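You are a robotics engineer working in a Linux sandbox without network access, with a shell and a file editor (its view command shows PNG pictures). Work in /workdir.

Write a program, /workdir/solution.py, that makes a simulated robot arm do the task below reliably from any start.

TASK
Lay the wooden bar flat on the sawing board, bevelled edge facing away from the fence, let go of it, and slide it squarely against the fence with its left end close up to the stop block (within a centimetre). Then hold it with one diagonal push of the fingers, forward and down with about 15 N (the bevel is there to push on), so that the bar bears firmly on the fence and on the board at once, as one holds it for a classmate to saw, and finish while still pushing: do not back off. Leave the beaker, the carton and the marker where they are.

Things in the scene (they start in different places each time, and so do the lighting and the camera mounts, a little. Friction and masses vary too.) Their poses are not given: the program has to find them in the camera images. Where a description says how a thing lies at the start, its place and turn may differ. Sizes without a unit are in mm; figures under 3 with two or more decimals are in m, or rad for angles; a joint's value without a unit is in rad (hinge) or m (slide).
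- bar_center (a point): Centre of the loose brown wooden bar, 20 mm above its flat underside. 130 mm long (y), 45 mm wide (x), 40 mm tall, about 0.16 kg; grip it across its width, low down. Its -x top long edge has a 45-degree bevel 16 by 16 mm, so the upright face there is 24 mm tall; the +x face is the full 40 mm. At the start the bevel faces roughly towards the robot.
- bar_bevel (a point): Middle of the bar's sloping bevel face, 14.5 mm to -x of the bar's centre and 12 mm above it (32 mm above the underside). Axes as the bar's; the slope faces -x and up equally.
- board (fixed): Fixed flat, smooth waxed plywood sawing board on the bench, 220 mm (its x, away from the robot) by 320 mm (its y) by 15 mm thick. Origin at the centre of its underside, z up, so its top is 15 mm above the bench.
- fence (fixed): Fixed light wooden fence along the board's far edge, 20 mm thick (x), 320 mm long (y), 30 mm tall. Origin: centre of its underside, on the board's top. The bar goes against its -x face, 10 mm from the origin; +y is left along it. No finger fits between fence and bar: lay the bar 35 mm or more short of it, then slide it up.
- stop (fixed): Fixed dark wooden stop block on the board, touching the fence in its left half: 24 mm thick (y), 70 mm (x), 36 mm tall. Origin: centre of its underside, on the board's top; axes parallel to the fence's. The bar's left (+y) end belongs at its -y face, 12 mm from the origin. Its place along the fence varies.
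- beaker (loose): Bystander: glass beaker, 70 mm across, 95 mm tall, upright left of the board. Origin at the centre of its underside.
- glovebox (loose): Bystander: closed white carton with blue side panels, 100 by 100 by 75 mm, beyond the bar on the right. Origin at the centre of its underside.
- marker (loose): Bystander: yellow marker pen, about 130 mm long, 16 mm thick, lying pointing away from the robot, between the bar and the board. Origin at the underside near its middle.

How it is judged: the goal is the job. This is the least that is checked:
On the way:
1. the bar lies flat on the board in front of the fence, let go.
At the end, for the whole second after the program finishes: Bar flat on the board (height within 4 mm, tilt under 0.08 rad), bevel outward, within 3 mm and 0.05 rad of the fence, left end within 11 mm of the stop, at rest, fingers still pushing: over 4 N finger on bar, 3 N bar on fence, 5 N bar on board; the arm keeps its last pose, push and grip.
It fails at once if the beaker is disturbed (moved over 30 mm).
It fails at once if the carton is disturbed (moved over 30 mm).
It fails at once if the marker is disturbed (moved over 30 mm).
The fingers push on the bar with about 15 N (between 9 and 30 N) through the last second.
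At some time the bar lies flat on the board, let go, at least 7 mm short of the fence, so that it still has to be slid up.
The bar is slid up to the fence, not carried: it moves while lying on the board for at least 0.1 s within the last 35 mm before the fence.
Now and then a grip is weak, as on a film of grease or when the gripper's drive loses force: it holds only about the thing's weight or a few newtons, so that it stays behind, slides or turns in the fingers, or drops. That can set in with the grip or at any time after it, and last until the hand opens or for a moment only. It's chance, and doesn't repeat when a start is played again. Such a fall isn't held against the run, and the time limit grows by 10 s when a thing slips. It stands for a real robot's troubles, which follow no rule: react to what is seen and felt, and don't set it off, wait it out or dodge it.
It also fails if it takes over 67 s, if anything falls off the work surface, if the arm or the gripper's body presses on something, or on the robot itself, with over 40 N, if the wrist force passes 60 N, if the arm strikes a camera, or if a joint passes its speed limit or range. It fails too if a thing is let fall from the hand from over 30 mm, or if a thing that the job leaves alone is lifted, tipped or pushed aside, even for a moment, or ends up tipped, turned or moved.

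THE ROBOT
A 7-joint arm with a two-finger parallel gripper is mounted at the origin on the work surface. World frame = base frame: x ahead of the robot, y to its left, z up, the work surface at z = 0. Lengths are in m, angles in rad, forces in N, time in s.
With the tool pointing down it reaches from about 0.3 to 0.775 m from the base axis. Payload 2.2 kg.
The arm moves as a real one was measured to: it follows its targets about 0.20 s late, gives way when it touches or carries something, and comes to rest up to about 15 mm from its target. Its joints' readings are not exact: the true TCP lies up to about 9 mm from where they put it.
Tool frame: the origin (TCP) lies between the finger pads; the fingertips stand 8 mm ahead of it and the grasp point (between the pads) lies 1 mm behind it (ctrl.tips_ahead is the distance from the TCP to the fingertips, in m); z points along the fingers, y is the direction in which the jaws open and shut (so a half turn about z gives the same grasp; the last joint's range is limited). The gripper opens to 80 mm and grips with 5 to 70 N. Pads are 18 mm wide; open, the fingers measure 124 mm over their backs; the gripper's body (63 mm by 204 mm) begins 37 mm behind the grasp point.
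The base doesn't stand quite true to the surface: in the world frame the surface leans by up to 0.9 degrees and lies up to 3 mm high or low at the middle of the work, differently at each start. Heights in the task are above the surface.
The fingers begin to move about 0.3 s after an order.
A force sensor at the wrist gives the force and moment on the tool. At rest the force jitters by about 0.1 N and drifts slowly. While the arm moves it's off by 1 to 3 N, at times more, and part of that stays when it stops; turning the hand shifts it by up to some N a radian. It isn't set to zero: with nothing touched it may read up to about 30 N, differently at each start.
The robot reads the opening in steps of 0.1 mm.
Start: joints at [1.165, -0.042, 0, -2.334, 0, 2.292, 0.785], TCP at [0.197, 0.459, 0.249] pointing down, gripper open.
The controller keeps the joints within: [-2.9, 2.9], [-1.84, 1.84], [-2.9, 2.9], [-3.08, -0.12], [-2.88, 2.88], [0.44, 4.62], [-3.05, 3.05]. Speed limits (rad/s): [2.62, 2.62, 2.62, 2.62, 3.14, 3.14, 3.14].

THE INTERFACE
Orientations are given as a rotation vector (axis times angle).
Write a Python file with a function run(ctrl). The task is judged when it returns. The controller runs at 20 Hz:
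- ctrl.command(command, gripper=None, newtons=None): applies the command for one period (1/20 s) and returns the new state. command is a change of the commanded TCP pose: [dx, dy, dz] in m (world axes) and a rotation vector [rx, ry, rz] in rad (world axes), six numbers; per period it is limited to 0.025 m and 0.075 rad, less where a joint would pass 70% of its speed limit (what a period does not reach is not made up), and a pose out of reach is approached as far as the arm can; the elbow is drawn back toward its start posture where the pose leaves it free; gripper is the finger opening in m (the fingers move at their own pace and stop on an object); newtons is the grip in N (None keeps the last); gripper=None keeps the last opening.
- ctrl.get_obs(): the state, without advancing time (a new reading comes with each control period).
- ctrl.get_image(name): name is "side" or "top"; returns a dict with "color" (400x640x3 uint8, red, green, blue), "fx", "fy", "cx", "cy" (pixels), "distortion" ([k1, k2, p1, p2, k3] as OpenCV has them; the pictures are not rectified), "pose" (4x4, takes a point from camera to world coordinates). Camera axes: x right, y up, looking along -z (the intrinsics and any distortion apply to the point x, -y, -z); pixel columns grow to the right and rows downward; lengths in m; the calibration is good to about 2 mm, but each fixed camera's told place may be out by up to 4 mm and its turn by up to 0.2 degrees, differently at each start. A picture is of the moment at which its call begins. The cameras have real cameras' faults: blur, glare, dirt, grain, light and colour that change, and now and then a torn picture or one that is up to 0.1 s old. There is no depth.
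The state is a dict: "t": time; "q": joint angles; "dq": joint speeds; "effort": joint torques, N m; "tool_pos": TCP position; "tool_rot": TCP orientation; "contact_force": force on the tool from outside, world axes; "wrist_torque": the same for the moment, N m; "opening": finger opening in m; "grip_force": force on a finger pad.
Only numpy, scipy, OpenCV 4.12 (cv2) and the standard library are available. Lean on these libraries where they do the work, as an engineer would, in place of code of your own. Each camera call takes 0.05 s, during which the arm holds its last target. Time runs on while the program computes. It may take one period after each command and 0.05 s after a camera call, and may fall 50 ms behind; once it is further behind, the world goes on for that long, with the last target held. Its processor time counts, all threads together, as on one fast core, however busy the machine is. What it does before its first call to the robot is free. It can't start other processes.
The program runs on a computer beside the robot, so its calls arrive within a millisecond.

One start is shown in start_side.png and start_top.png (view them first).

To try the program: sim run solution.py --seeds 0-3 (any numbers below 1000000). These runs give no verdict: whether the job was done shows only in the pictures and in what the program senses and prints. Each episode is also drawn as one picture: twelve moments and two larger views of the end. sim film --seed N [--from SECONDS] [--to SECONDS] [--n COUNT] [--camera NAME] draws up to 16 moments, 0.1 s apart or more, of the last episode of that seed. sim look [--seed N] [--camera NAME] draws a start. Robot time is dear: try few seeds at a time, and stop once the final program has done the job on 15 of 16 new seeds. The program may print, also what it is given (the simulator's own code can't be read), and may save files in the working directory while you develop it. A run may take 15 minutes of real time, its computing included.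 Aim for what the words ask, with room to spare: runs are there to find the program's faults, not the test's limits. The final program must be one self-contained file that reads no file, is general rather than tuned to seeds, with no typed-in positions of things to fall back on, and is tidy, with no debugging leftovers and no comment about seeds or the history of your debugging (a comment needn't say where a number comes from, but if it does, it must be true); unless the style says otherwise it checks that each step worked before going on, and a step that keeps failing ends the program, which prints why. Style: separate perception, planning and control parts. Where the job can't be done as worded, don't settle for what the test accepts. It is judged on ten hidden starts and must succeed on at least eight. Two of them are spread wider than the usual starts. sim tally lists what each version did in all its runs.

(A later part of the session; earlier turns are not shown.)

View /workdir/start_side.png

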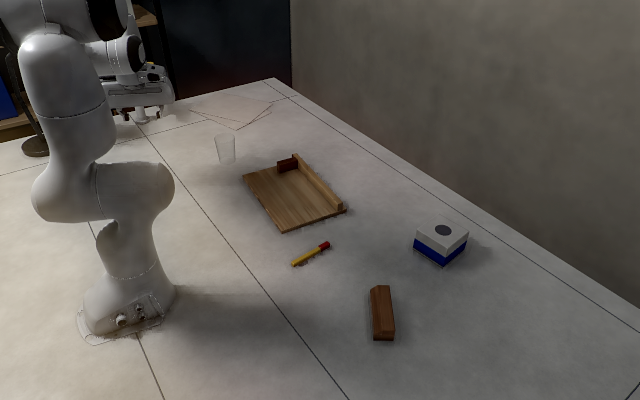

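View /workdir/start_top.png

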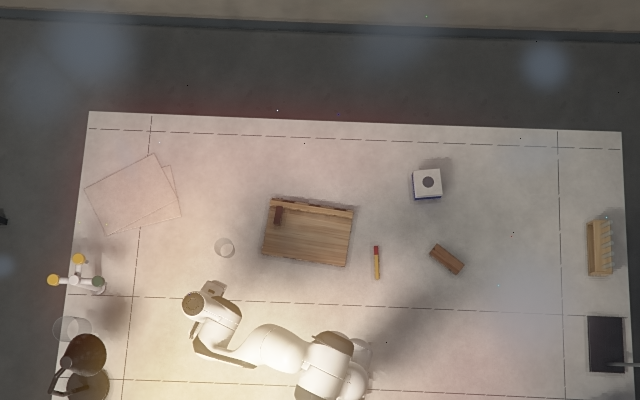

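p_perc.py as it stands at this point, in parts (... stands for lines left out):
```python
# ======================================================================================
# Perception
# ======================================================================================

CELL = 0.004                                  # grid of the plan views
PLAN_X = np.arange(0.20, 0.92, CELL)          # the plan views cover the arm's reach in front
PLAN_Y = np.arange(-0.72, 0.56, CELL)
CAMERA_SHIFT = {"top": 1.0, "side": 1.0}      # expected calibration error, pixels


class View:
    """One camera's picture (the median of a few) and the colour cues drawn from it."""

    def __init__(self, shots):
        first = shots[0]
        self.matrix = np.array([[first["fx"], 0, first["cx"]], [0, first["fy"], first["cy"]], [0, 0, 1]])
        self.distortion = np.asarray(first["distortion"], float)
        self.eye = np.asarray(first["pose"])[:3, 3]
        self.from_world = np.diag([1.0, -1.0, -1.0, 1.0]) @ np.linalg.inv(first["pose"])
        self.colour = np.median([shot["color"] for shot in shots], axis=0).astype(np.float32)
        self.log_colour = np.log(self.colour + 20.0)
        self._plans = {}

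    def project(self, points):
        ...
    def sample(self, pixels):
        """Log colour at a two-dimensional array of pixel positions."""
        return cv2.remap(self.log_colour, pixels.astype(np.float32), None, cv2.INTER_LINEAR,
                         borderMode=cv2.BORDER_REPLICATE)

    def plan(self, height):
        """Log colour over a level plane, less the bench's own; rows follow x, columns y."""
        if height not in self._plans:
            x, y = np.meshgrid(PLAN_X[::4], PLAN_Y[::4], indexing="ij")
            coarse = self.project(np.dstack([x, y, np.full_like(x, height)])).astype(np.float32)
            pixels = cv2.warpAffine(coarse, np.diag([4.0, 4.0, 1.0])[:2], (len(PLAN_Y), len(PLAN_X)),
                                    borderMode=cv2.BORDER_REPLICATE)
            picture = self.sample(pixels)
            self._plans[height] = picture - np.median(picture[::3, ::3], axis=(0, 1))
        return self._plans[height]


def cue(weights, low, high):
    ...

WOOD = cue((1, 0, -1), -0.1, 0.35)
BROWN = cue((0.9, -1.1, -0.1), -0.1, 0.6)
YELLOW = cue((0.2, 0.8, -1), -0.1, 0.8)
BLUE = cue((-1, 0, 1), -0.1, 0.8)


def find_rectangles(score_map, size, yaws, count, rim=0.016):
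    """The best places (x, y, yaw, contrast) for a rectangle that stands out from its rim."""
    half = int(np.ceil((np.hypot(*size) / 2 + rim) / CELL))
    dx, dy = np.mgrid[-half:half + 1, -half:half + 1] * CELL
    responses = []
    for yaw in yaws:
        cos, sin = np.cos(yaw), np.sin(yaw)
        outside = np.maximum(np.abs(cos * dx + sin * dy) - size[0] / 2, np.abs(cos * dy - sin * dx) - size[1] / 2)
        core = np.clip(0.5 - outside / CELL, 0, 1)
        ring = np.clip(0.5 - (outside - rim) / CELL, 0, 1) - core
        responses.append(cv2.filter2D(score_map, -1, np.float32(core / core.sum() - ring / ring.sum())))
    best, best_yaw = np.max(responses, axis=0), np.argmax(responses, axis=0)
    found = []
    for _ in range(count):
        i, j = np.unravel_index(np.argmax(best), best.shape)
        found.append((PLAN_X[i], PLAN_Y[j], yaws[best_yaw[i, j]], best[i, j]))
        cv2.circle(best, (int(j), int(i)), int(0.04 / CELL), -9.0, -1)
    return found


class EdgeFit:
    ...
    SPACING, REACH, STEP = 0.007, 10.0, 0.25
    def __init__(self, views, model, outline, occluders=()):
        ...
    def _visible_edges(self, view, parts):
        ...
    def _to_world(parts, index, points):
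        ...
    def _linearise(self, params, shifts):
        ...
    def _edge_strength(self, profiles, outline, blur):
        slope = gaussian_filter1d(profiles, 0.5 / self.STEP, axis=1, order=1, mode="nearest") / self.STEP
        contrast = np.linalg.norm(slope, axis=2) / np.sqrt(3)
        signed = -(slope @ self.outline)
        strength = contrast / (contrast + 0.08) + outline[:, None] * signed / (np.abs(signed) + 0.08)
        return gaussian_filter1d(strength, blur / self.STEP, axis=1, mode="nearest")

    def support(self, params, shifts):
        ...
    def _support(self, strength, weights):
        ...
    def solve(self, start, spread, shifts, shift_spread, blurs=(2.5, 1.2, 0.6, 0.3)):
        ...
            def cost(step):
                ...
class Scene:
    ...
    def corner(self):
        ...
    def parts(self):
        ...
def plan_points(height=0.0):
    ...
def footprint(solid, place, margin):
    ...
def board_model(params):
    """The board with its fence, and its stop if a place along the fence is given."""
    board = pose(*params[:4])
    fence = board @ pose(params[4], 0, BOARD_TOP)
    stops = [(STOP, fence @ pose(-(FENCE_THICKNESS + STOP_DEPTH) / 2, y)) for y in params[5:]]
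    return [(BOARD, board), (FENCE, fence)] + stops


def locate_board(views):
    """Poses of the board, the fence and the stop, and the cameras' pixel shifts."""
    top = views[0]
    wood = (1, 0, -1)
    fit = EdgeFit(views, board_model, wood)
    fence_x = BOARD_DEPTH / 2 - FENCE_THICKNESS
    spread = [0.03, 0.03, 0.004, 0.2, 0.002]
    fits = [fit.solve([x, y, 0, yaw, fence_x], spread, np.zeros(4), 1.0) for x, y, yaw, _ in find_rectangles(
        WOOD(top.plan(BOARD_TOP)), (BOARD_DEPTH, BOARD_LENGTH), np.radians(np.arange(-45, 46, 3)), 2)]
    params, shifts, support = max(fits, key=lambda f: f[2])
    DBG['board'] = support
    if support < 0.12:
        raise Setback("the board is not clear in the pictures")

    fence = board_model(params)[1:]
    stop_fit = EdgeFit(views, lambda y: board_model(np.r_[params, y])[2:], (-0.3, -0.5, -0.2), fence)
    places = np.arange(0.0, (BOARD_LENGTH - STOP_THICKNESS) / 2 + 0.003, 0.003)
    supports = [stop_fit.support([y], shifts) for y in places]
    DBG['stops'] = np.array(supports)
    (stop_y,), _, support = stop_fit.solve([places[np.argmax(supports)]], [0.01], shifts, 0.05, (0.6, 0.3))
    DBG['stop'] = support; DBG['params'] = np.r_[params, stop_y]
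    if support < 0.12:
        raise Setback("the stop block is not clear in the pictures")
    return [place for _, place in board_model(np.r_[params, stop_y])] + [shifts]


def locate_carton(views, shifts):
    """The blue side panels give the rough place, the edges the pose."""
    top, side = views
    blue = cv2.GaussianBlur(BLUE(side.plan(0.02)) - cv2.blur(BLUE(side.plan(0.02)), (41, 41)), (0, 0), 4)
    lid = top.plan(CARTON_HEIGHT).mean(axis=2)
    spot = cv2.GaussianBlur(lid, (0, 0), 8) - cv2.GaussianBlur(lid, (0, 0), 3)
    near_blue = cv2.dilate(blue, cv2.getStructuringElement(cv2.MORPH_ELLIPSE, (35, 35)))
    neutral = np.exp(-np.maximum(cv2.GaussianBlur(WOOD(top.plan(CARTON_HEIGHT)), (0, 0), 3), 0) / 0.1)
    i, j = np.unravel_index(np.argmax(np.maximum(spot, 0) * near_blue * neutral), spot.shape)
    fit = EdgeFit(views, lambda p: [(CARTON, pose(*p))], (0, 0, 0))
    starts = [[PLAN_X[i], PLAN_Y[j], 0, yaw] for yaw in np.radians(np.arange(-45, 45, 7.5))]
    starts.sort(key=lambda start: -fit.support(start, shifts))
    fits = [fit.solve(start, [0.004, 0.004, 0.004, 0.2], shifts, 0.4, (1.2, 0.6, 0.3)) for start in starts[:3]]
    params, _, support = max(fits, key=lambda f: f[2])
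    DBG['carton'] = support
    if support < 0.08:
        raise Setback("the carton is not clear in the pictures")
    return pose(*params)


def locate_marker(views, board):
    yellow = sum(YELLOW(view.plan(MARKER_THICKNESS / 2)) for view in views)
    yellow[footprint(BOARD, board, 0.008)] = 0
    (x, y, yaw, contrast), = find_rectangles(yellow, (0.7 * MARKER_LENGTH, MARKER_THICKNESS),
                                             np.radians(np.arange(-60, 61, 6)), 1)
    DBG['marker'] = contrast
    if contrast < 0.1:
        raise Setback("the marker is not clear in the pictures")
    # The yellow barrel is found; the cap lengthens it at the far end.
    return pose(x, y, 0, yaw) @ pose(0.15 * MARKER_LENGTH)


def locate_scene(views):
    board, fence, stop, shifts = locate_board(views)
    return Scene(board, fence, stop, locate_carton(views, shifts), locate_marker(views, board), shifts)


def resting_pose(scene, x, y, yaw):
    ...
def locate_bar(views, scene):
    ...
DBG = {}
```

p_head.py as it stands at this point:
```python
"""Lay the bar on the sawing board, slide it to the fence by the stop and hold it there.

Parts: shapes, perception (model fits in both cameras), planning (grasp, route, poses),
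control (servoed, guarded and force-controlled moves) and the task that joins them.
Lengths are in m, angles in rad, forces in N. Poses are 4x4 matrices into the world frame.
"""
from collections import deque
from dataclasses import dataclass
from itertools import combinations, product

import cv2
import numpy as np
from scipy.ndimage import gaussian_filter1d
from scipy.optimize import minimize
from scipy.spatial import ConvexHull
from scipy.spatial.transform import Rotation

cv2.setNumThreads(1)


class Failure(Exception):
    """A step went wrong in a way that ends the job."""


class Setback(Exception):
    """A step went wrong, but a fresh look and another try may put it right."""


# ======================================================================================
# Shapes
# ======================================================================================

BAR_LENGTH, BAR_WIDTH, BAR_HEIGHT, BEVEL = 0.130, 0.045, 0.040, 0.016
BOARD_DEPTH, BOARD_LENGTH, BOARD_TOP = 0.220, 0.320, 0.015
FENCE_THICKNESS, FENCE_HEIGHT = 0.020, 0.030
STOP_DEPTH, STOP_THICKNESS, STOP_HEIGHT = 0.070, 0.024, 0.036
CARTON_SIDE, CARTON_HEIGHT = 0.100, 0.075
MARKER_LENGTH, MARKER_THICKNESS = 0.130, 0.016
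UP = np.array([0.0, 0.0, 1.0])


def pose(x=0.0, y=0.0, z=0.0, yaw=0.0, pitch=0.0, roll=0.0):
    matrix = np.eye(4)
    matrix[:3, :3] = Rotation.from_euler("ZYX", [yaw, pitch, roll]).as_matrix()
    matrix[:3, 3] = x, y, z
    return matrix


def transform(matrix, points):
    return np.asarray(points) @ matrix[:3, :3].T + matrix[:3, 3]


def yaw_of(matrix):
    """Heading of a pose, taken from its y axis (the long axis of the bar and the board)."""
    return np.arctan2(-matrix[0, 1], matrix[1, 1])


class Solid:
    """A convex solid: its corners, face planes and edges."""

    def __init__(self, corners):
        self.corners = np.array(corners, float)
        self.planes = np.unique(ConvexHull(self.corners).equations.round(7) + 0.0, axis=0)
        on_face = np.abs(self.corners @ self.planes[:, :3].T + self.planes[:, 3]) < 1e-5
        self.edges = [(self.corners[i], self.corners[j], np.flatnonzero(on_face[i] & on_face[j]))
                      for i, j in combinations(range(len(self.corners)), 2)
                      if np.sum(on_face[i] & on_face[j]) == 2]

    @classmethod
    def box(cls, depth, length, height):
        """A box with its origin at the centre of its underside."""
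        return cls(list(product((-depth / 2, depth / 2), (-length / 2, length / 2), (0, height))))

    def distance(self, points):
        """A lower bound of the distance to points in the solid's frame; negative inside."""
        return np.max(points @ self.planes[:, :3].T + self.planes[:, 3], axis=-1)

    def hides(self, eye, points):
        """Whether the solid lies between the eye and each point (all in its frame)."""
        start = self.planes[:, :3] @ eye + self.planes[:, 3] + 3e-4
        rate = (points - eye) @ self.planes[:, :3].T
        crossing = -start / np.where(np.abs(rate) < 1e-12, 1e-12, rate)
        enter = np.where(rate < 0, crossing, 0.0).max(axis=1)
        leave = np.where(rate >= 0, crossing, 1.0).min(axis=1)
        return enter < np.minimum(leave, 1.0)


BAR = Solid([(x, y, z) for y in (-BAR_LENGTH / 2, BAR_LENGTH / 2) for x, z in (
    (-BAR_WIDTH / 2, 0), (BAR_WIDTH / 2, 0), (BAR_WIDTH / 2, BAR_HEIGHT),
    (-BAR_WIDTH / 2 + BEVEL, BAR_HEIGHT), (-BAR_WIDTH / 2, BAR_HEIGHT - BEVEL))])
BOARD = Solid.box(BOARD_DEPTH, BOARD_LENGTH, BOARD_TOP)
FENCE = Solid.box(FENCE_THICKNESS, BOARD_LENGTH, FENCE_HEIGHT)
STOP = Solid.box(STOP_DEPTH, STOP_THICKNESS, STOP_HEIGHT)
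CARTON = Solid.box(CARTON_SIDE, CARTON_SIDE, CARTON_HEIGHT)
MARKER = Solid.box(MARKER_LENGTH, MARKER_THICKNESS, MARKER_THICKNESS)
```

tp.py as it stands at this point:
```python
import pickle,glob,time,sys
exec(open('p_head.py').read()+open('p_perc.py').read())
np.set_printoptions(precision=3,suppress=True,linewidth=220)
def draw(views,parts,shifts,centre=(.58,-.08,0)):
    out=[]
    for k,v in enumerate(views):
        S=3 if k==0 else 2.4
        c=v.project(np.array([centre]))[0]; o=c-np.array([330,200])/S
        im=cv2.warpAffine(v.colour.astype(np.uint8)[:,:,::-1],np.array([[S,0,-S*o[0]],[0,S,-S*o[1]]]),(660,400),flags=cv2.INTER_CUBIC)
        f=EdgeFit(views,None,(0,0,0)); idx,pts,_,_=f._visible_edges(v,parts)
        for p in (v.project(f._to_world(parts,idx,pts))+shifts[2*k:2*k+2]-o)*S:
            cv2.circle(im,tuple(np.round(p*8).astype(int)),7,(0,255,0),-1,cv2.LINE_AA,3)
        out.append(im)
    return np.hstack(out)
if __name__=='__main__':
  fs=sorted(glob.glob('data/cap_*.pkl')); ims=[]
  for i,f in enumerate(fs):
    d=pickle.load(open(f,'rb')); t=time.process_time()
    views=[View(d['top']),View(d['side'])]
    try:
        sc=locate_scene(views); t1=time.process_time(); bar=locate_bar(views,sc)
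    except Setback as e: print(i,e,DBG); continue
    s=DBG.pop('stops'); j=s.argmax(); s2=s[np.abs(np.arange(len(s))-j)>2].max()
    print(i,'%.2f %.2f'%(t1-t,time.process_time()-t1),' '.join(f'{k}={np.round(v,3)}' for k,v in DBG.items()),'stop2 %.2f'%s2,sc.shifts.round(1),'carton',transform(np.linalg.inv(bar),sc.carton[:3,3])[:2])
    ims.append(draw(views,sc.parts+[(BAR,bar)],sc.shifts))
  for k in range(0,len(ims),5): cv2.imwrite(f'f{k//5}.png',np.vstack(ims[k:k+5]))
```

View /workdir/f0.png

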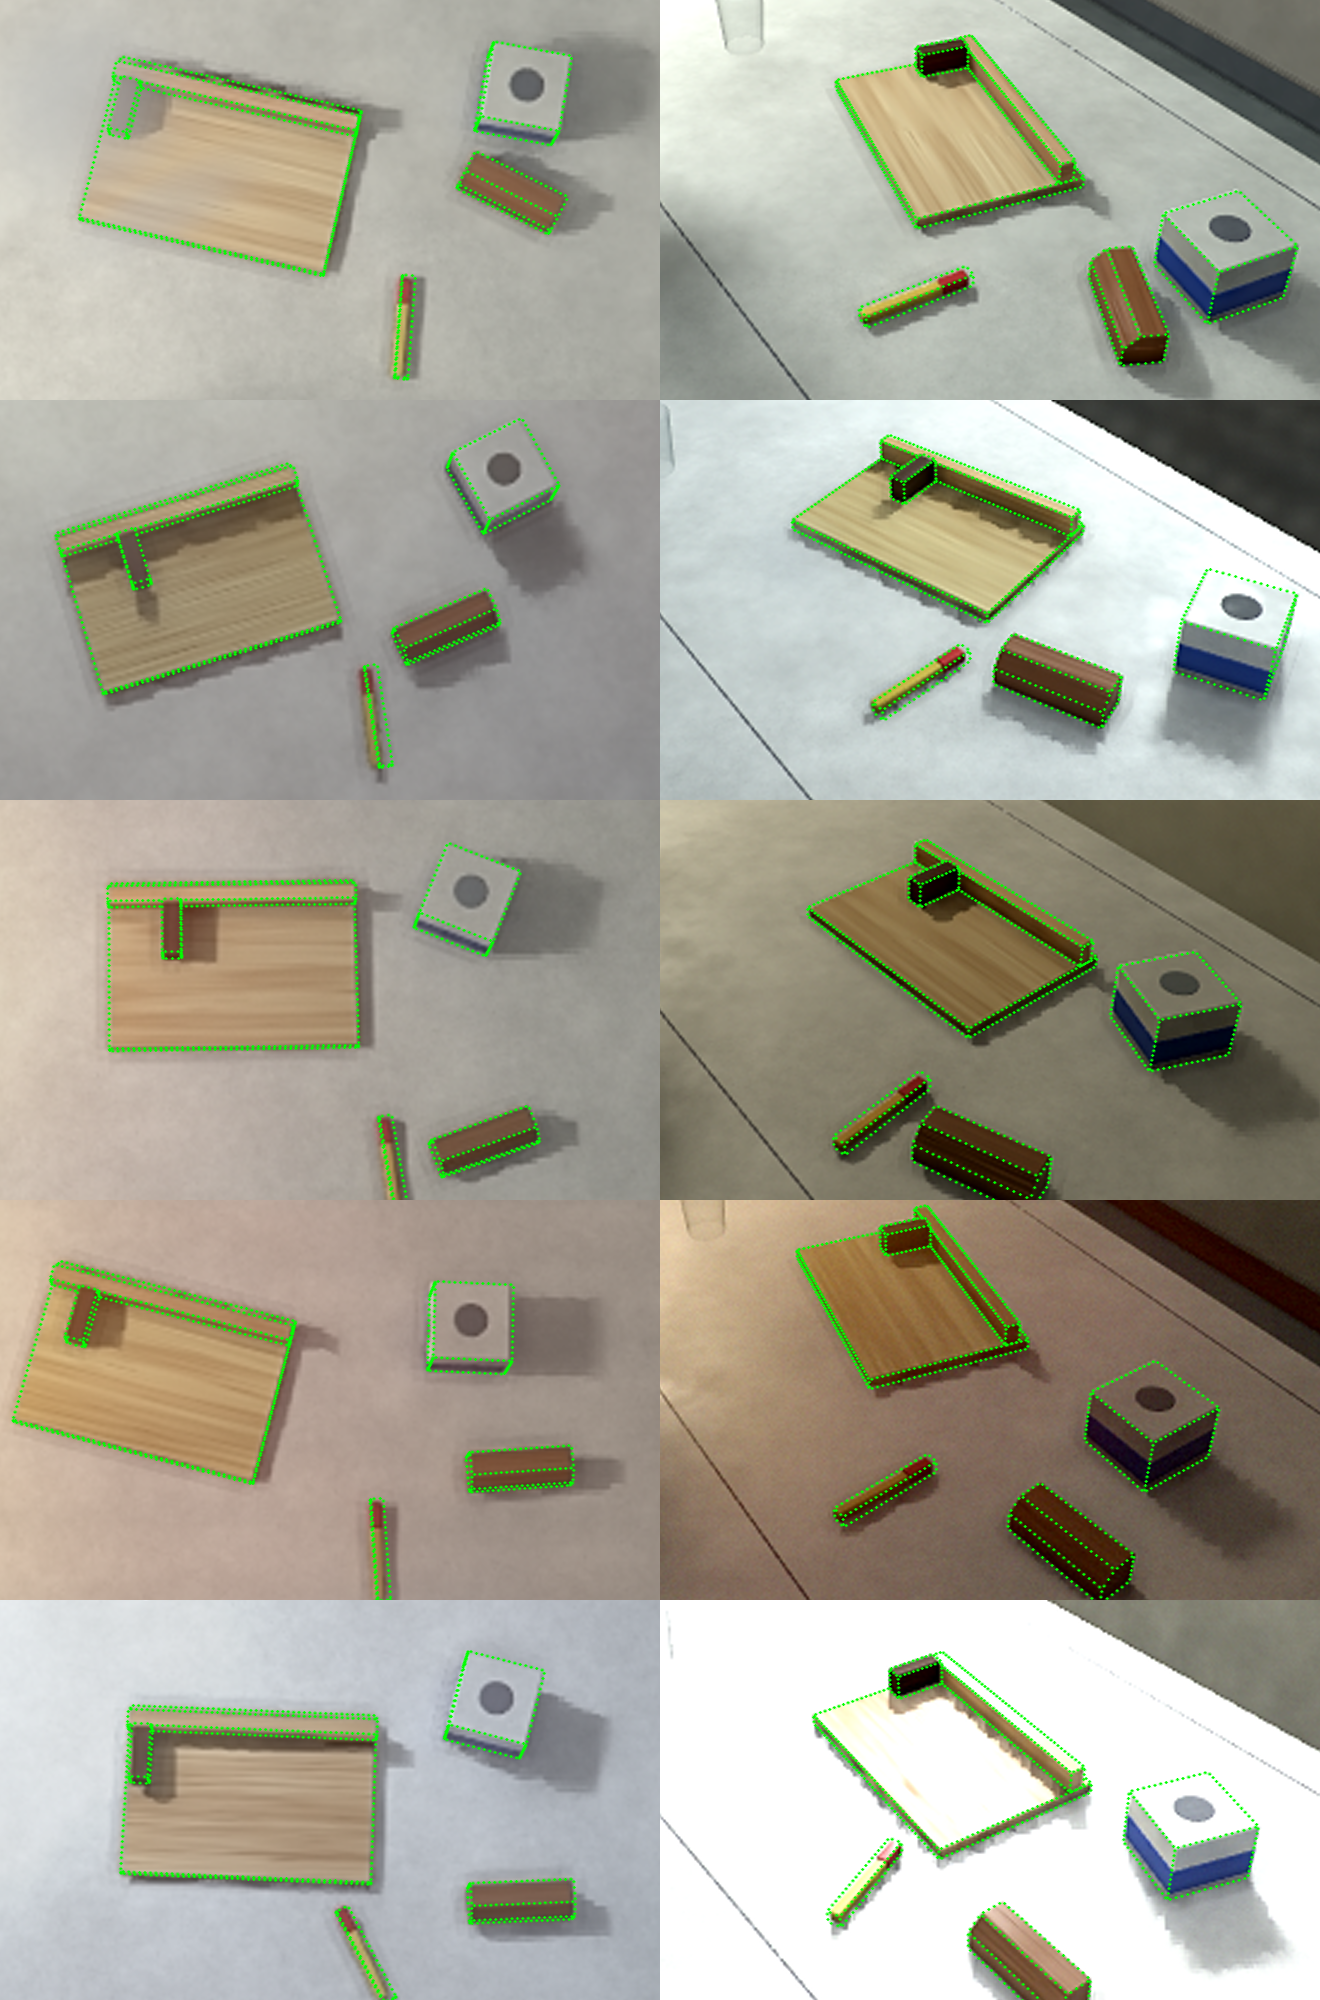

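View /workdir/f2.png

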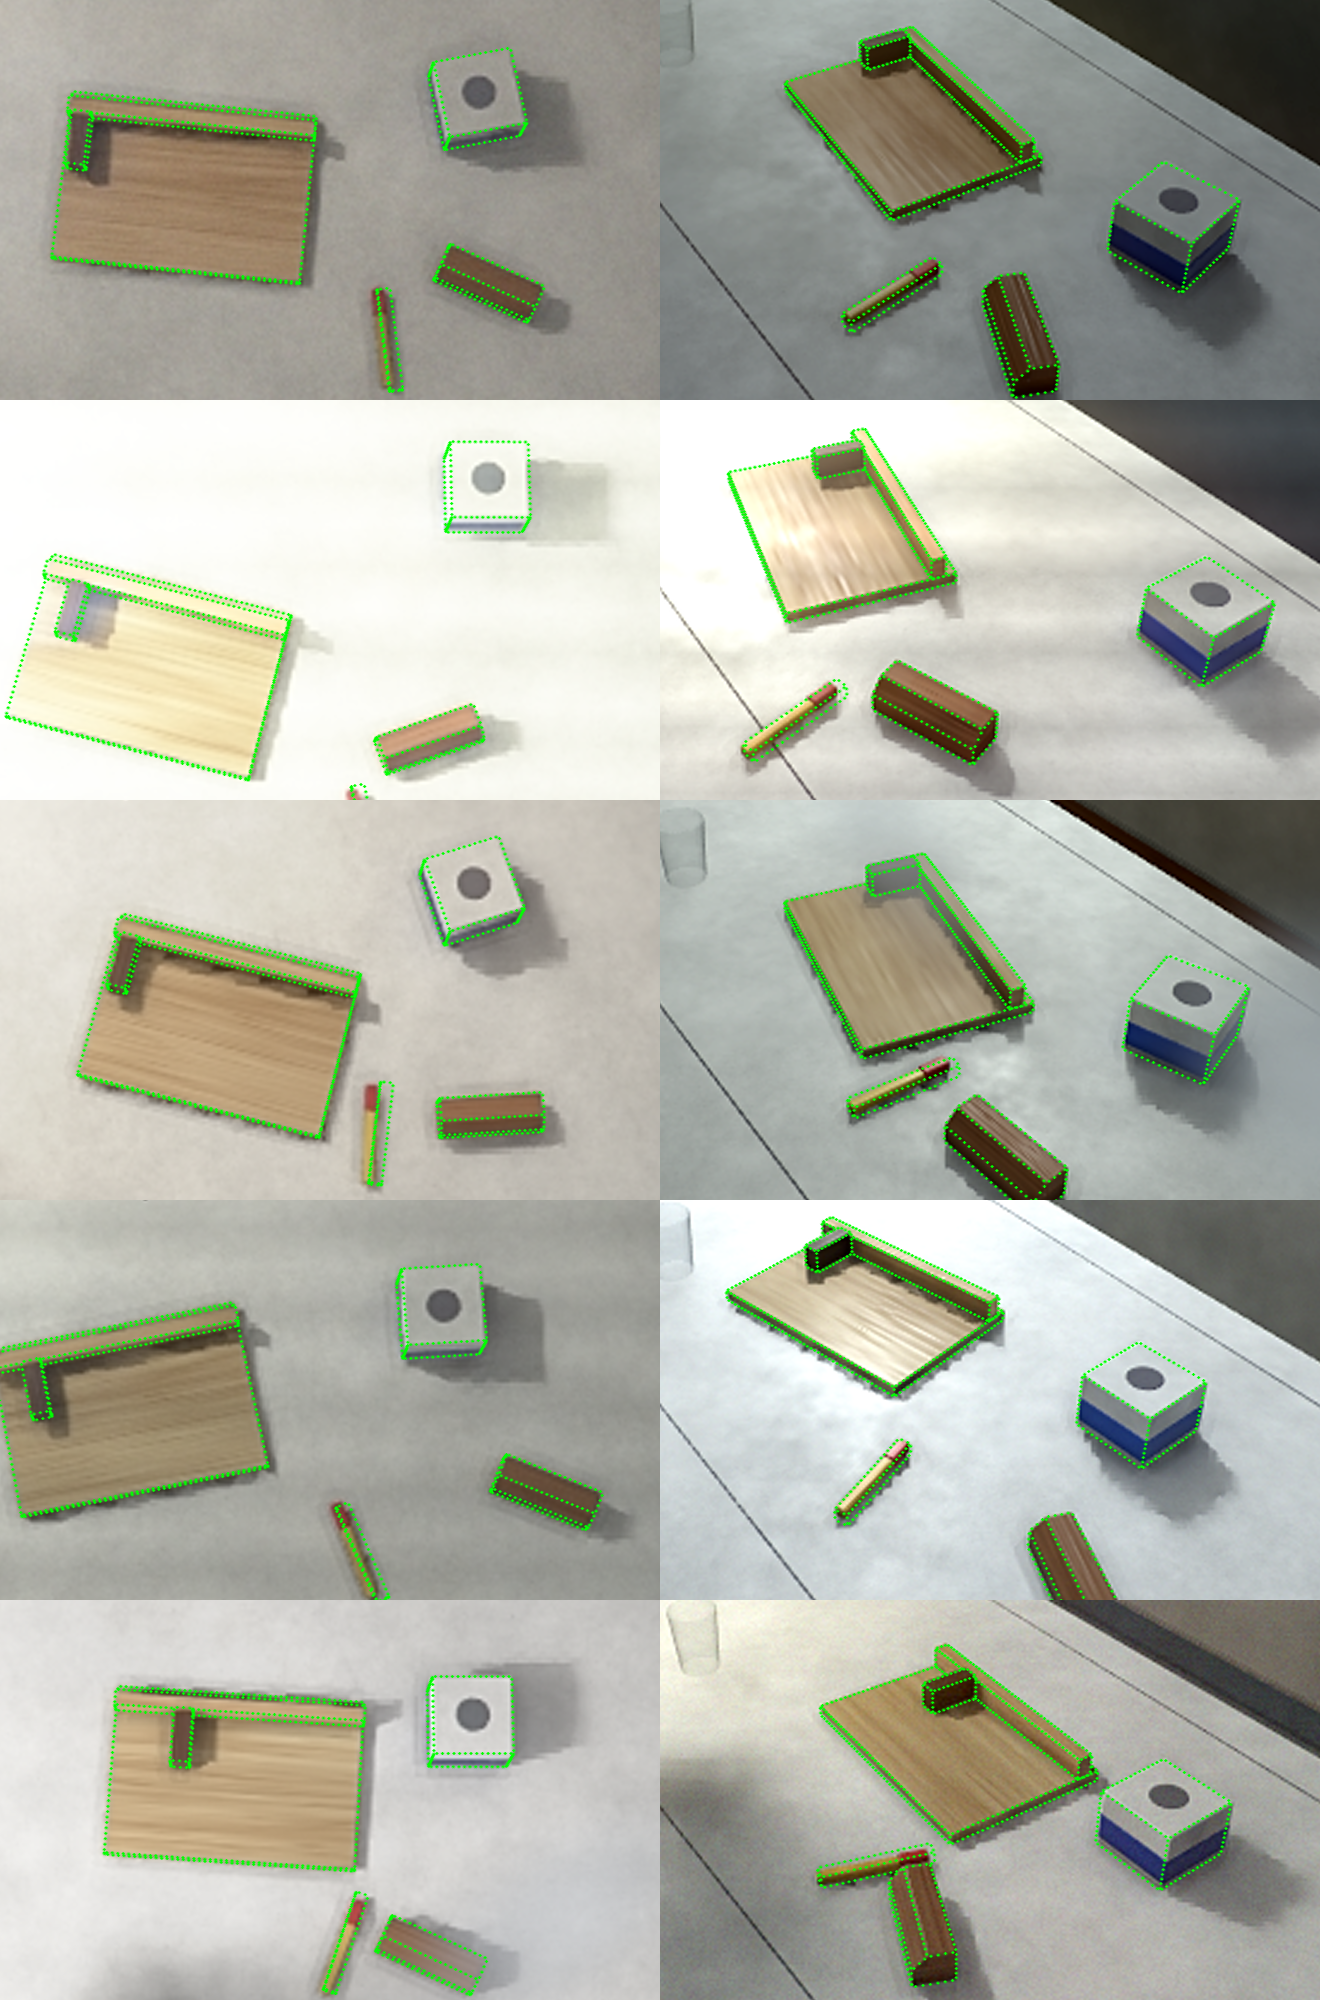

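```bash
cd /workdir; python3 - <<'E'
s=open('p_perc.py').read()
s=s.replace('''        self.log_colour = np.log(self.colour + 20.0)
''','')
s=s.replace('''"""Log colour at a two-dimensional array of pixel positions."""
        return cv2.remap(self.log_colour, pixels.astype(np.float32), None, cv2.INTER_LINEAR,
                         borderMode=cv2.BORDER_REPLICATE)''','''"""Colour at a two-dimensional array of pixel positions, raised so that ratios stay calm."""
        return 20.0 + cv2.remap(self.colour, pixels.astype(np.float32), None, cv2.INTER_LINEAR,
                                borderMode=cv2.BORDER_REPLICATE)''')
s=s.replace("picture = self.sample(pixels)","picture = np.log(self.sample(pixels))")
s=s.replace('''order=1, mode="nearest") / self.STEP
''','''order=1, mode="nearest") / self.STEP
        slope /= uniform_filter1d(profiles, round(9 / self.STEP) + 1, axis=1, mode="nearest")
''')
s=s.replace("fence_x = BOARD_DEPTH / 2 - FENCE_THICKNESS","fence_x = BOARD_DEPTH / 2 - FENCE_SETBACK - FENCE_THICKNESS / 2")
s=s.replace('''CAMERA_SHIFT = {"top": 1.0, "side": 1.0}      # expected calibration error, pixels
''','''FENCE_SETBACK = 0.015                         # from the board's far edge; a first guess for the fit
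''')
a=s.index("def locate_carton"); b=s.index("def locate_marker")
s=s[:a]+'''def locate_carton(views, shifts):
    """The dark spot on the lid, near the blue side panels, gives the place; the edges give the pose."""
    top, side = views
    blue = BLUE(side.plan(0.02))
    blue = cv2.GaussianBlur(blue - cv2.morphologyEx(blue, cv2.MORPH_OPEN, np.ones((31, 31))), (0, 0), 4)
    near_blue = cv2.dilate(blue, cv2.getStructuringElement(cv2.MORPH_ELLIPSE, (35, 35)))
    lid = cv2.GaussianBlur(top.plan(CARTON_HEIGHT).mean(axis=2), (0, 0), 1)
    around = [np.roll(lid, np.rint(9 * np.array([np.cos(a), np.sin(a)])).astype(int), (0, 1))
              for a in np.linspace(0, 2 * np.pi, 12, endpoint=False)]
    spot = cv2.GaussianBlur(np.maximum(np.min(around, axis=0) - lid, 0), (0, 0), 2.5)
    fit = EdgeFit(views, lambda p: [(CARTON, pose(*p))], (0, 0, 0))
    for i, j in peaks(spot * near_blue, 4):
        starts = [[PLAN_X[i], PLAN_Y[j], 0, yaw] for yaw in np.radians(np.arange(-45, 45, 15))]
        fits = [fit.solve(start, [0.004, 0.004, 0.004, 0.2], shifts, 0.4, (2.0,)) for start in starts]
        start = max(fits, key=lambda f: f[2])[0]
        params, _, support = fit.solve(start, [0.004, 0.004, 0.002, 0.2], shifts, 0.4, (1.0, 0.4))
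        DBG['carton'] = DBG.get('carton', []) + [support]
        if support > 0.16:
            return pose(*params)
    raise Setback("the carton is not clear in the pictures")


'''+s[b:]
s=s.replace('''    found = []
    for _ in range(count):
        i, j = np.unravel_index(np.argmax(best), best.shape)
        found.append((PLAN_X[i], PLAN_Y[j], yaws[best_yaw[i, j]], best[i, j]))
        cv2.circle(best, (int(j), int(i)), int(0.04 / CELL), -9.0, -1)
    return found
''','''    return [(PLAN_X[i], PLAN_Y[j], yaws[best_yaw[i, j]], best[i, j]) for i, j in peaks(best, count)]
''')
s=s.replace('''def find_rectangles''','''def peaks(score_map, count):
    """Cells of the highest local maxima of a plan view, best first."""
    cells = np.argwhere(score_map == cv2.dilate(score_map, np.ones((15, 15))))
    return cells[np.argsort(-score_map[tuple(cells.T)])[:count]]


def find_rectangles''')
open('p_perc.py','w').write(s)
s=open('p_head.py').read().replace("import gaussian_filter1d","import gaussian_filter1d, uniform_filter1d")
open('p_head.py','w').write(s)
s=open('tp.py').read().replace("d=pickle.load(open(f,'rb'));","DBG.clear(); d=pickle.load(open(f,'rb'));")
open('tp.py','w').write(s)
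E
OMP_NUM_THREADS=1 python3 tp.py
```

```text
0 1.23 0.33 board=0.474 stop=0.6 params=[ 0.625  0.059 -0.001 -0.247  0.085  0.136] carton=[0.312] marker=0.8690000176429749 bar=[0.623 0.395 0.196 0.242 0.223 0.211] barp=[ 0.58  -0.312 -0.003 -0.494] stop2 0.34 [-0.3 -0.7 -0.4  0.2] carton [0.119 0.045]
1 1.15 0.35 board=0.5 stop=0.541 params=[ 0.621  0.087 -0.006  0.269  0.085  0.072] carton=[0.296] marker=0.5720000267028809 bar=[0.643 0.384 0.253 0.206 0.065 0.195] barp=[ 0.543 -0.231 -0.006  0.379] stop2 0.24 [-1.1  1.3  1.3  1.4] carton [ 0.149 -0.146]
2 1.07 0.30 board=0.564 stop=0.661 params=[ 0.619  0.054 -0.003  0.068  0.086  0.077] carton=[0.305] marker=0.8529999852180481 bar=[0.622 0.411 0.163 0.285 0.185 0.278] barp=[ 0.404 -0.278 -0.005  0.396] stop2 0.31 [ 1.1  0.  -0.2  0.6] carton [ 0.299 -0.088]
3 1.12 0.34 board=0.506 stop=0.663 params=[ 0.609  0.155 -0.    -0.206  0.084  0.106] carton=[0.282] marker=0.7459999918937683 bar=[0.627 0.426 0.2   0.334 0.18  0.276] barp=[ 0.501 -0.32   0.002  0.116] stop2 0.33 [ 1.1  0.7 -0.   0. ] carton [0.186 0.051]
4 1.14 0.29 board=0.46 stop=0.347 params=[ 0.588  0.028 -0.005 -0.098  0.075  0.14 ] carton=[0.264] marker=0.6690000295639038 bar=[0.646 0.421 0.286 0.28  0.245 0.267] barp=[ 0.433 -0.31  -0.007 -0.014] stop2 0.28 [ 0.6  0.6 -0.1 -0.5] carton [0.253 0.02 ]
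5 1.07 0.28 board=0.526 stop=0.681 params=[ 0.62   0.102  0.    -0.205  0.085  0.116] carton=[0.307] marker=0.8320000171661377 bar=[0.681 0.385 0.228 0.298 0.152 0.243] barp=[ 0.572 -0.237 -0.002  0.196] stop2 0.41 [ 0.5 -0.9 -0.8 -0.1] carton [ 0.134 -0.053]
6 1.13 0.28 board=0.498 stop=0.665 params=[ 0.544  0.195  0.002 -0.043  0.085  0.078] carton=[0.292] marker=0.6830000281333923 bar=[0.639 0.43  0.262 0.297 0.203 0.231] barp=[ 0.432 -0.241  0.     0.724] stop2 0.38 [ 1.5  0.8  0.1 -0.8] carton [ 0.202 -0.23 ]
7 1.27 0.36 board=0.528 stop=0.741 params=[ 0.542  0.226  0.001 -0.128  0.086  0.103] carton=[0.284] marker=0.7490000128746033 bar=[0.695 0.412 0.186 0.289 0.223 0.254] barp=[ 0.509 -0.361 -0.002 -0.107] stop2 0.43 [ 0.5 -0.6 -0.7 -0.3] carton [0.207 0.087]
8 1.14 0.29 board=0.55 stop=0.725 params=[ 0.558  0.13  -0.004  0.181  0.085  0.103] carton=[0.292] marker=0.765999972820282 bar=[0.628 0.423 0.099 0.267 0.187 0.247] barp=[ 0.373 -0.348 -0.004 -0.58 ] stop2 0.28 [0.7 0.5 0.2 1. ] carton [0.261 0.268]
9 1.23 0.32 board=0.434 stop=0.593 params=[ 0.548  0.076 -0.004  0.175  0.085  0.1  ] carton=[0.258] marker=0.6620000004768372 bar=[0.64  0.393 0.211 0.239 0.251 0.237] barp=[ 0.515 -0.329 -0.003 -0.052] stop2 0.25 [ 2.  -0.8 -1.3  1.2] carton [0.197 0.09 ]
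10 1.43 0.28 board=0.479 stop=0.761 params=[ 0.552  0.068  0.001 -0.175  0.085  0.137] carton=[0.296] marker=0.6340000033378601 bar=[0.718 0.438 0.226 0.275 0.182 0.255] barp=[ 0.439 -0.349  0.001  0.047] stop2 0.38 [ 0.6 -0.  -0.3 -0.5] carton [0.294 0.128]
11 1.60 0.54 board=0.463 stop=0.658 params=[ 0.47   0.251 -0.003 -0.151  0.086  0.129] carton=[0.322] marker=0.871999979019165 bar=[0.698 0.468 0.221 0.285 0.294 0.27 ] barp=[ 0.379 -0.384  0.    -0.049] stop2 0.39 [ 0.9 -1.1 -1.2  0.8] carton [0.348 0.221]
12 1.40 0.35 board=0.503 stop=0.587 params=[ 0.593  0.111 -0.002 -0.113  0.084  0.14 ] carton=[0.298] marker=0.746999979019165 bar=[0.684 0.426 0.242 0.252 0.265 0.25 ] barp=[ 0.462 -0.276 -0.002 -0.442] stop2 0.41 [ 0.5 -0.9 -0.9  0.7] carton [0.21  0.112]
13 1.39 0.38 board=0.488 stop=0.56 params=[ 0.494  0.157 -0.003 -0.231  0.085  0.112] carton=[0.237] marker=0.6380000114440918 bar=[0.65  0.391 0.188 0.209 0.19  0.131] barp=[ 0.406 -0.203 -0.002  0.362] stop2 0.31 [1.3 1.8 1.  0.3] carton [ 0.283 -0.181]
14 1.30 0.35 board=0.469 stop=0.531 params=[ 0.543  0.06  -0.004 -0.232  0.084  0.139] carton=[0.284] marker=0.5220000147819519 bar=[0.643 0.398 0.265 0.242 0.225 0.218] barp=[ 0.431 -0.287 -0.006  0.085] stop2 0.32 [-0.7  0.2  0.5  0.6] carton [0.291 0.002]
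15 1.23 0.32 board=0.523 stop=0.439 params=[ 0.566  0.185 -0.006  0.228  0.087  0.087] carton=[0.252] marker=0.5860000252723694 bar=[0.679 0.446 0.279 0.283 0.254 0.244] barp=[ 0.466 -0.35  -0.003 -0.368] stop2 0.43 [1.2 0.7 0.1 1.2] carton [0.164 0.209]
16 1.32 0.37 board=0.511 stop=0.731 params=[ 0.589  0.16  -0.001 -0.056  0.087  0.125] carton=[0.304] marker=0.5509999990463257 bar=[0.646 0.497 0.329 0.284 0.213 0.282] barp=[ 0.416 -0.306  0.002  0.502] stop2 0.48 [ 2.3  0.6 -0.5  0. ] carton [ 0.256 -0.089]
17 1.46 0.43 board=0.508 stop=0.597 params=[ 0.61   0.041 -0.001 -0.052  0.084  0.07 ] carton=[0.283] marker=0.7950000166893005 bar=[0.329 0.3   0.49  0.27  0.13  0.235] barp=[ 0.382 -0.21  -0.004 -0.424] stop2 0.30 [-1.   1.2  1.1 -0.2] carton [0.292 0.078]
18 1.31 0.34 board=0.493 stop=0.674 params=[ 0.594  0.154 -0.001 -0.219  0.085  0.134] carton=[0.302] marker=0.7099999785423279 bar=[0.59  0.325 0.286 0.286 0.169 0.239] barp=[ 0.56  -0.268 -0.003  0.358] stop2 0.42 [-0.6  0.1  0.3 -0. ] carton [ 0.119 -0.09 ]
19 1.36 0.37 board=0.43 stop=0.553 params=[ 0.557  0.094 -0.001 -0.207  0.086  0.078] carton=[0.251] marker=0.6349999904632568 bar=[0.642 0.375 0.2   0.23  0.197 0.219] barp=[ 0.508 -0.161 -0.003 -0.577] stop2 0.39 [ 1.   0.6 -0.  -0.3] carton [0.209 0.072]
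```

View /workdir/f3.png

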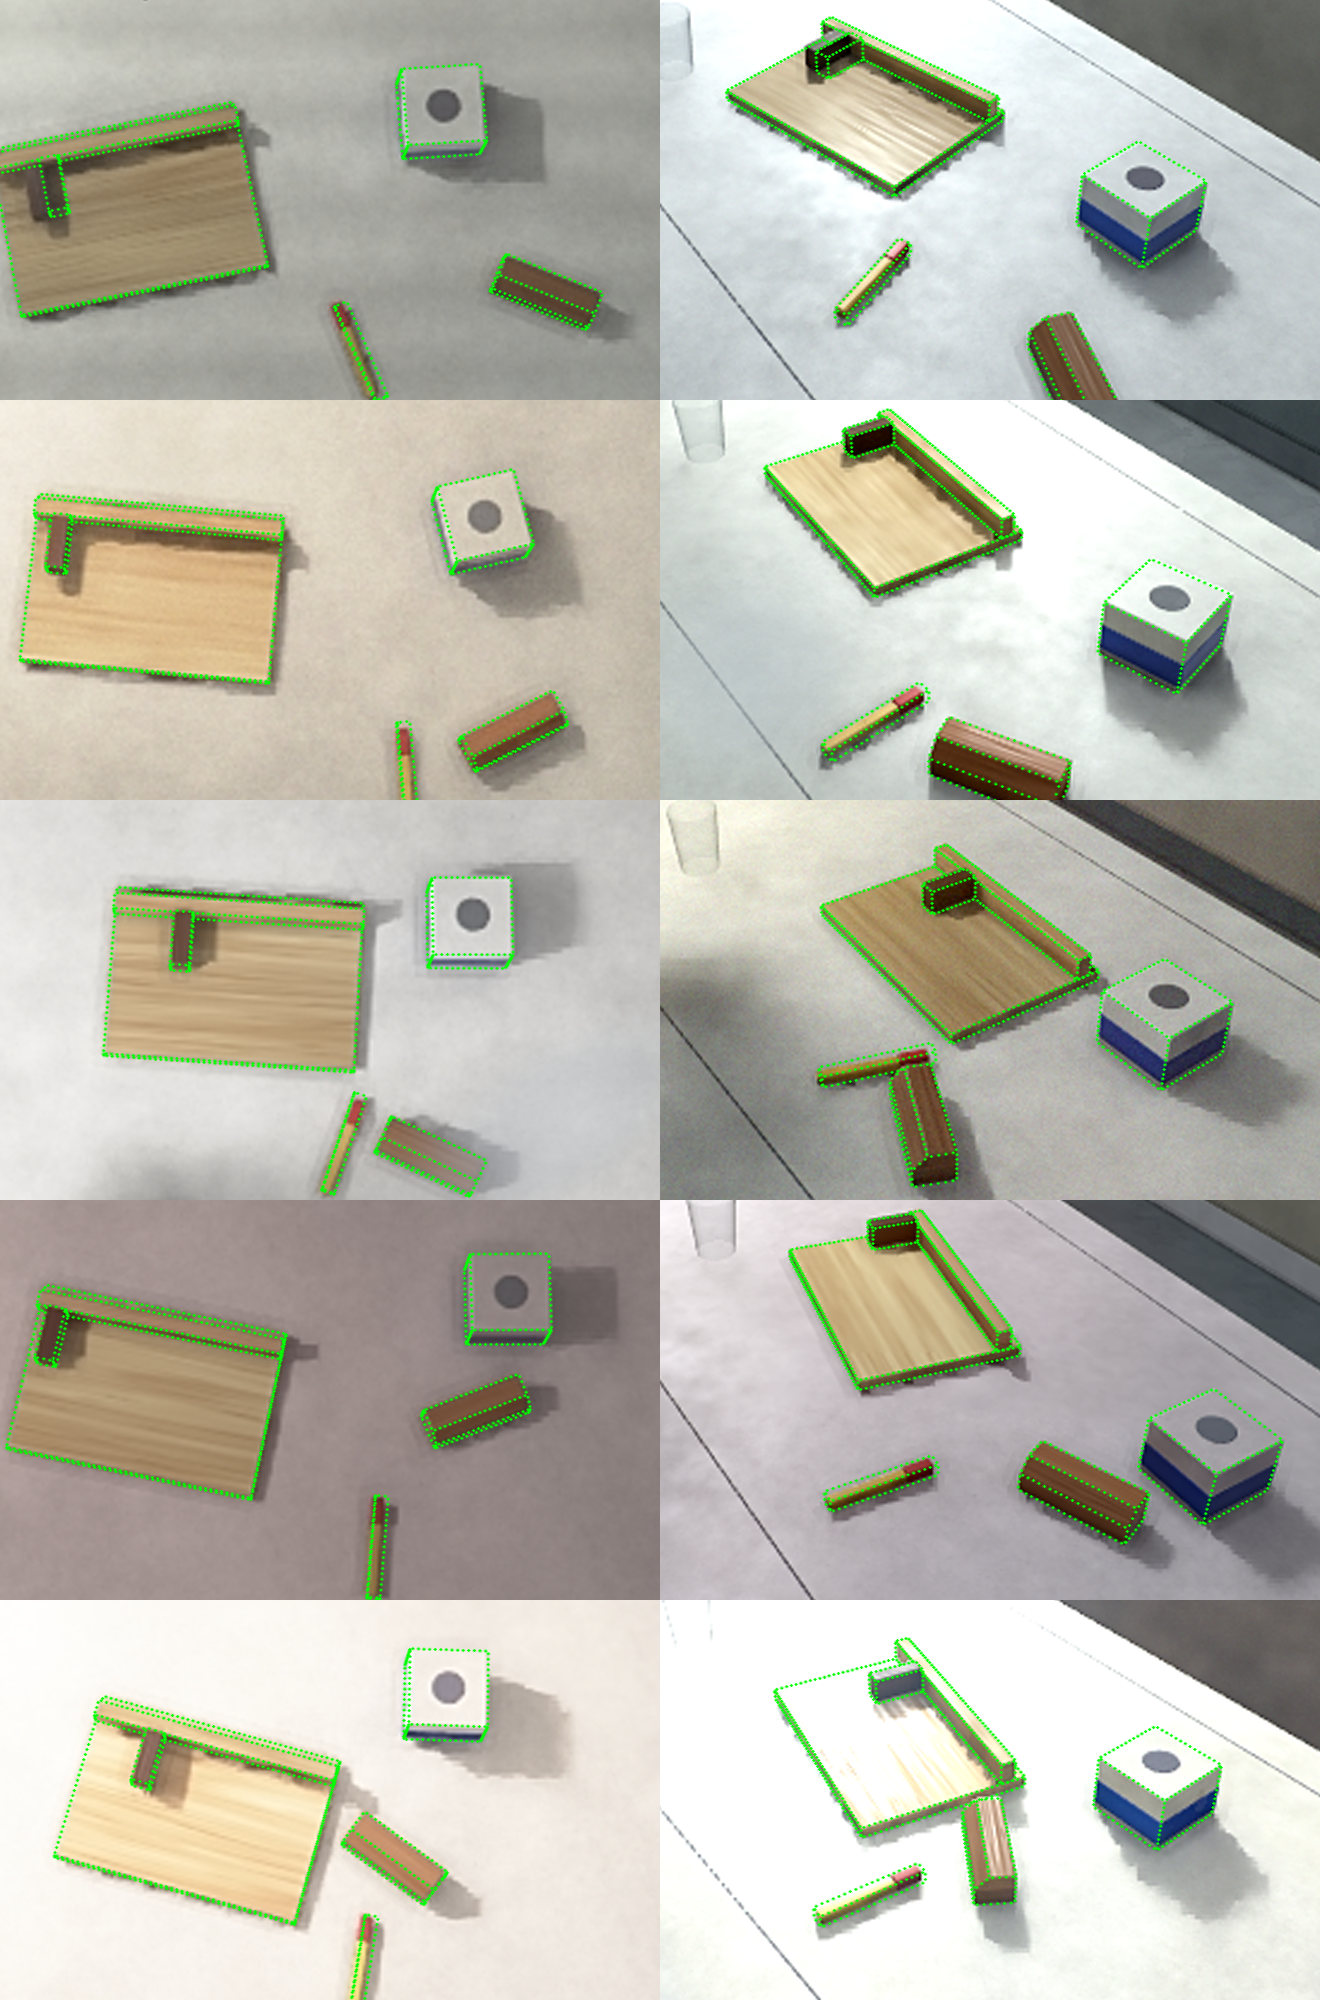

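```bash
cd /workdir; python3 - <<'E'
s=open('p_perc.py').read()
s=s.replace('''FENCE_SETBACK = 0.015                         # from the board's far edge; a first guess for the fit
''','')
s=s.replace('''    fence = board @ pose(params[4], 0, BOARD_TOP)
    stops = [(STOP, fence @ pose(-(FENCE_THICKNESS + STOP_DEPTH) / 2, y)) for y in params[5:]]
    return [(BOARD, board), (FENCE, fence)] + stops
''','''    return [(BOARD, board), (FENCE, board @ pose((BOARD_DEPTH - FENCE_THICKNESS) / 2 - FENCE_SETBACK, 0, BOARD_TOP))]
''').replace('''    """The board with its fence, and its stop if a place along the fence is given."""
''','')
a=s.index("def locate_board"); b=s.index("def locate_carton")
s=s[:a]+'''def locate_board(views):
    """Poses of the board and the fence, and the cameras' pixel shifts."""
    fit = EdgeFit(views, board_model, (1, 0, -1))
    candidates = find_rectangles(WOOD(views[0].plan(BOARD_TOP)), (BOARD_DEPTH, BOARD_LENGTH),
                                 np.radians(np.arange(-45, 46, 3)), 1)
    (x, y, yaw, _), = candidates
    fits = [fit.solve([x + dx, y, 0, yaw], [0.03, 0.03, 0.003, 0.2], np.zeros(4), 1.0, blurs)
            for dx, blurs in ((0, (2.5, 1.2, 0.6, 0.3)), (-0.006, (1.2, 0.6, 0.3)), (0.006, (1.2, 0.6, 0.3)))]
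    params, shifts, support = max(fits, key=lambda f: f[2])
    DBG['board'] = [f[2] for f in fits]; DBG['params'] = params
    if support < 0.25:
        raise Setback("the board is not clear in the pictures")
    (_, board), (_, fence) = board_model(params)
    return board, fence, shifts


def locate_stop(views, fence, shifts):
    """Scans along the fence. The stop's reddish hue tells it from its own shadow."""
    def model(y):
        return [(STOP, fence @ pose(-(FENCE_THICKNESS + STOP_DEPTH) / 2, y[0]))]

    fit = EdgeFit(views, model, (-0.3, -0.5, -0.2), [(FENCE, fence)])
    places = np.arange(0.0, (BOARD_LENGTH - STOP_THICKNESS) / 2 + 0.003, 0.003)
    body = np.mgrid[-0.03:0.03:12j, -0.009:0.009:4j, STOP_HEIGHT:STOP_HEIGHT:1j].reshape(3, -1).T
    face = np.mgrid[-0.03:0.03:12j, -0.012:-0.012:1j, 0.005:0.03:4j].reshape(3, -1).T
    hue = sum(REDDISH(np.log(view.sample(view.project(np.array(
        [transform(model([y])[0][1], points) for y in places])) + shift))).mean(axis=1)
        for view, shift, points in zip(views, shifts.reshape(2, 2), (body, face)))
    edges = np.array([fit.support([y], shifts) for y in places])
    scores = edges + 0.5 * (hue - hue.min()) / (np.ptp(hue) + 0.1)
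    DBG['stops'] = scores; DBG['hue'] = [places[edges.argmax()], places[hue.argmax()], np.ptp(hue)]
    y, _, support = fit.solve([places[np.argmax(scores)]], [0.01], shifts, 0.05, (0.6, 0.3))
    DBG['stop'] = [y[0], support, scores.max()]
    if support < 0.2:
        raise Setback("the stop block is not clear in the pictures")
    return model(y)[0][1]


'''+s[b:]
s=s.replace('''YELLOW =''','''REDDISH = cue((1, -2, 1), -1.0, 1.0)
YELLOW =''')
s=s.replace('''    board, fence, stop, shifts = locate_board(views)
    return Scene(board, fence, stop, locate_carton(views, shifts), locate_marker(views, board), shifts)''','''    board, fence, shifts = locate_board(views)
    return Scene(board, fence, locate_stop(views, fence, shifts), locate_carton(views, shifts),
                 locate_marker(views, board), shifts)''')
open('p_perc.py','w').write(s)
s=open('p_head.py').read().replace("FENCE_THICKNESS, FENCE_HEIGHT = 0.020, 0.030\n","FENCE_THICKNESS, FENCE_HEIGHT = 0.020, 0.030\nFENCE_SETBACK = 0.015                         # from the board's far edge, as measured in pictures\n")
open('p_head.py','w').write(s)
E
OMP_NUM_THREADS=1 python3 tp.py | cut -c1-330 | sed 's/carton=.*stop2/stop2/'
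```

```text
0 1.34 0.35 board=[0.472 0.473 0.473] params=[ 0.625  0.059 -0.001 -0.247] hue=[0.135 0.141 0.952] stop=[0.136 0.598 1.019] stop2 0.68 [-0.3 -0.6 -0.4  0.3] carton [0.119 0.045]
1 1.27 0.33 board=[0.5   0.499 0.5  ] params=[ 0.62   0.087 -0.004  0.269] hue=[0.072 0.075 0.37 ] stop=[0.072 0.541 0.919] stop2 0.39 [-1.2  1.2  1.3  1.8] carton [ 0.15  -0.146]
2 1.18 0.29 board=[0.549 0.549 0.549] params=[ 0.618  0.052 -0.002  0.068] hue=[0.078 0.084 0.809] stop=[0.077 0.663 1.079] stop2 0.46 [ 0.9 -0.1 -0.1  0.7] carton [ 0.299 -0.088]
3 1.37 0.37 board=[0.503 0.503 0.503] params=[ 0.608  0.154 -0.    -0.207] hue=[0.108 0.15  0.229] stop=[0.106 0.663 0.966] stop2 0.50 [ 0.9  0.6 -0.1 -0.1] carton [0.186 0.051]
4 1.32 0.35 board=[0.432 0.432 0.432] params=[ 0.595  0.026 -0.002 -0.102] hue=[0.141 0.147 0.547] stop=[0.14  0.697 1.061] stop2 0.76 [ 0.4  0.2 -0.1 -0.1] carton [0.253 0.02 ]
5 1.54 0.33 board=[0.526 0.527 0.526] params=[ 0.62   0.102 -0.    -0.205] hue=[0.117 0.12  0.385] stop=[0.116 0.682 1.066] stop2 0.68 [ 0.6 -0.9 -0.9 -0.2] carton [ 0.134 -0.053]
6 1.40 0.32 board=[0.5   0.499 0.498] params=[ 0.544  0.197  0.002 -0.043] hue=[0.078 0.078 0.44 ] stop=[0.078 0.665 1.073] stop2 0.56 [ 2.   0.9  0.2 -0.5] carton [ 0.202 -0.23 ]
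7 1.29 0.30 board=[0.528 0.529 0.529] params=[ 0.543  0.226  0.001 -0.128] hue=[0.102 0.15  0.092] stop=[0.103 0.744 0.952] stop2 0.50 [ 0.5 -0.7 -0.7 -0.4] carton [0.207 0.087]
8 1.18 0.34 board=[0.549 0.549 0.551] params=[ 0.559  0.131 -0.004  0.181] hue=[0.102 0.108 0.332] stop=[0.103 0.722 1.061] stop2 0.54 [0.9 0.6 0.2 1.3] carton [0.261 0.268]
9 1.39 0.34 board=[0.434 0.433 0.433] params=[ 0.548  0.076 -0.003  0.175] hue=[0.099 0.102 0.377] stop=[0.1   0.593 0.967] stop2 0.51 [ 2.  -0.7 -1.2  1.4] carton [0.196 0.09 ]
10 1.33 0.40 board=[0.478 0.48  0.479] params=[ 0.553  0.069 -0.    -0.174] hue=[0.138 0.138 0.431] stop=[0.137 0.761 1.162] stop2 0.64 [ 1.   0.2 -0.5 -0.4] carton [0.294 0.128]
11 1.46 0.52 board=[0.46  0.46  0.461] params=[ 0.47   0.251 -0.002 -0.151] hue=[0.129 0.129 0.53 ] stop=[0.129 0.667 1.088] stop2 0.69 [ 0.8 -1.1 -1.2  0.9] carton [0.348 0.221]
12 1.51 0.35 board=[0.502 0.502 0.502] params=[ 0.594  0.112 -0.003 -0.113] hue=[0.141 0.069 0.059] stop=[0.141 0.59  0.591] stop2 0.44 [ 0.8 -0.7 -1.   0.9] carton [0.21  0.111]
13 1.34 0.30 board=[0.487 0.487 0.487] params=[ 0.494  0.156 -0.002 -0.231] hue=[0.114 0.108 0.242] stop=[0.112 0.559 0.892] stop2 0.61 [1.2 1.8 1.1 0.4] carton [ 0.283 -0.181]
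14 1.16 0.30 board=[0.467 0.471 0.471] params=[ 0.544  0.061 -0.005 -0.232] hue=[0.138 0.135 0.154] stop=[0.138 0.514 0.813] stop2 0.47 [-0.6  0.6  0.5  0.7] carton [0.291 0.002]
15 1.38 0.32 board=[0.484 0.484 0.484] params=[ 0.564  0.182 -0.002  0.227] hue=[0.087 0.111 0.272] stop=[0.109 0.465 0.81 ] stop2 0.58 [0.3 0.3 0.3 1.2] carton [0.165 0.209]
16 1.40 0.34 board=[0.482 0.482 0.482] params=[ 0.588  0.158 -0.    -0.055] hue=[0.126 0.126 0.653] stop=[0.124 0.74  1.165] stop2 0.68 [ 2.   0.6 -0.4 -0.2] carton [ 0.256 -0.09 ]
17 1.25 0.29 board=[0.507 0.507 0.507] params=[ 0.609  0.04  -0.002 -0.052] hue=[0.072 0.072 0.177] stop=[0.07  0.602 0.9  ] stop2 0.51 [-1.   1.2  1.1 -0.4] carton [0.292 0.078]
18 1.29 0.33 board=[0.493 0.493 0.493] params=[ 0.594  0.154 -0.001 -0.219] hue=[0.135 0.129 0.299] stop=[0.134 0.671 1.026] stop2 0.71 [-0.7  0.1  0.4 -0. ] carton [ 0.119 -0.09 ]
19 1.51 0.37 board=[0.43  0.429 0.43 ] params=[ 0.557  0.094 -0.    -0.207] hue=[0.078 0.078 0.274] stop=[0.078 0.557 0.921] stop2 0.57 [ 0.8  0.5 -0.1 -0.3] carton [0.209 0.073]
```

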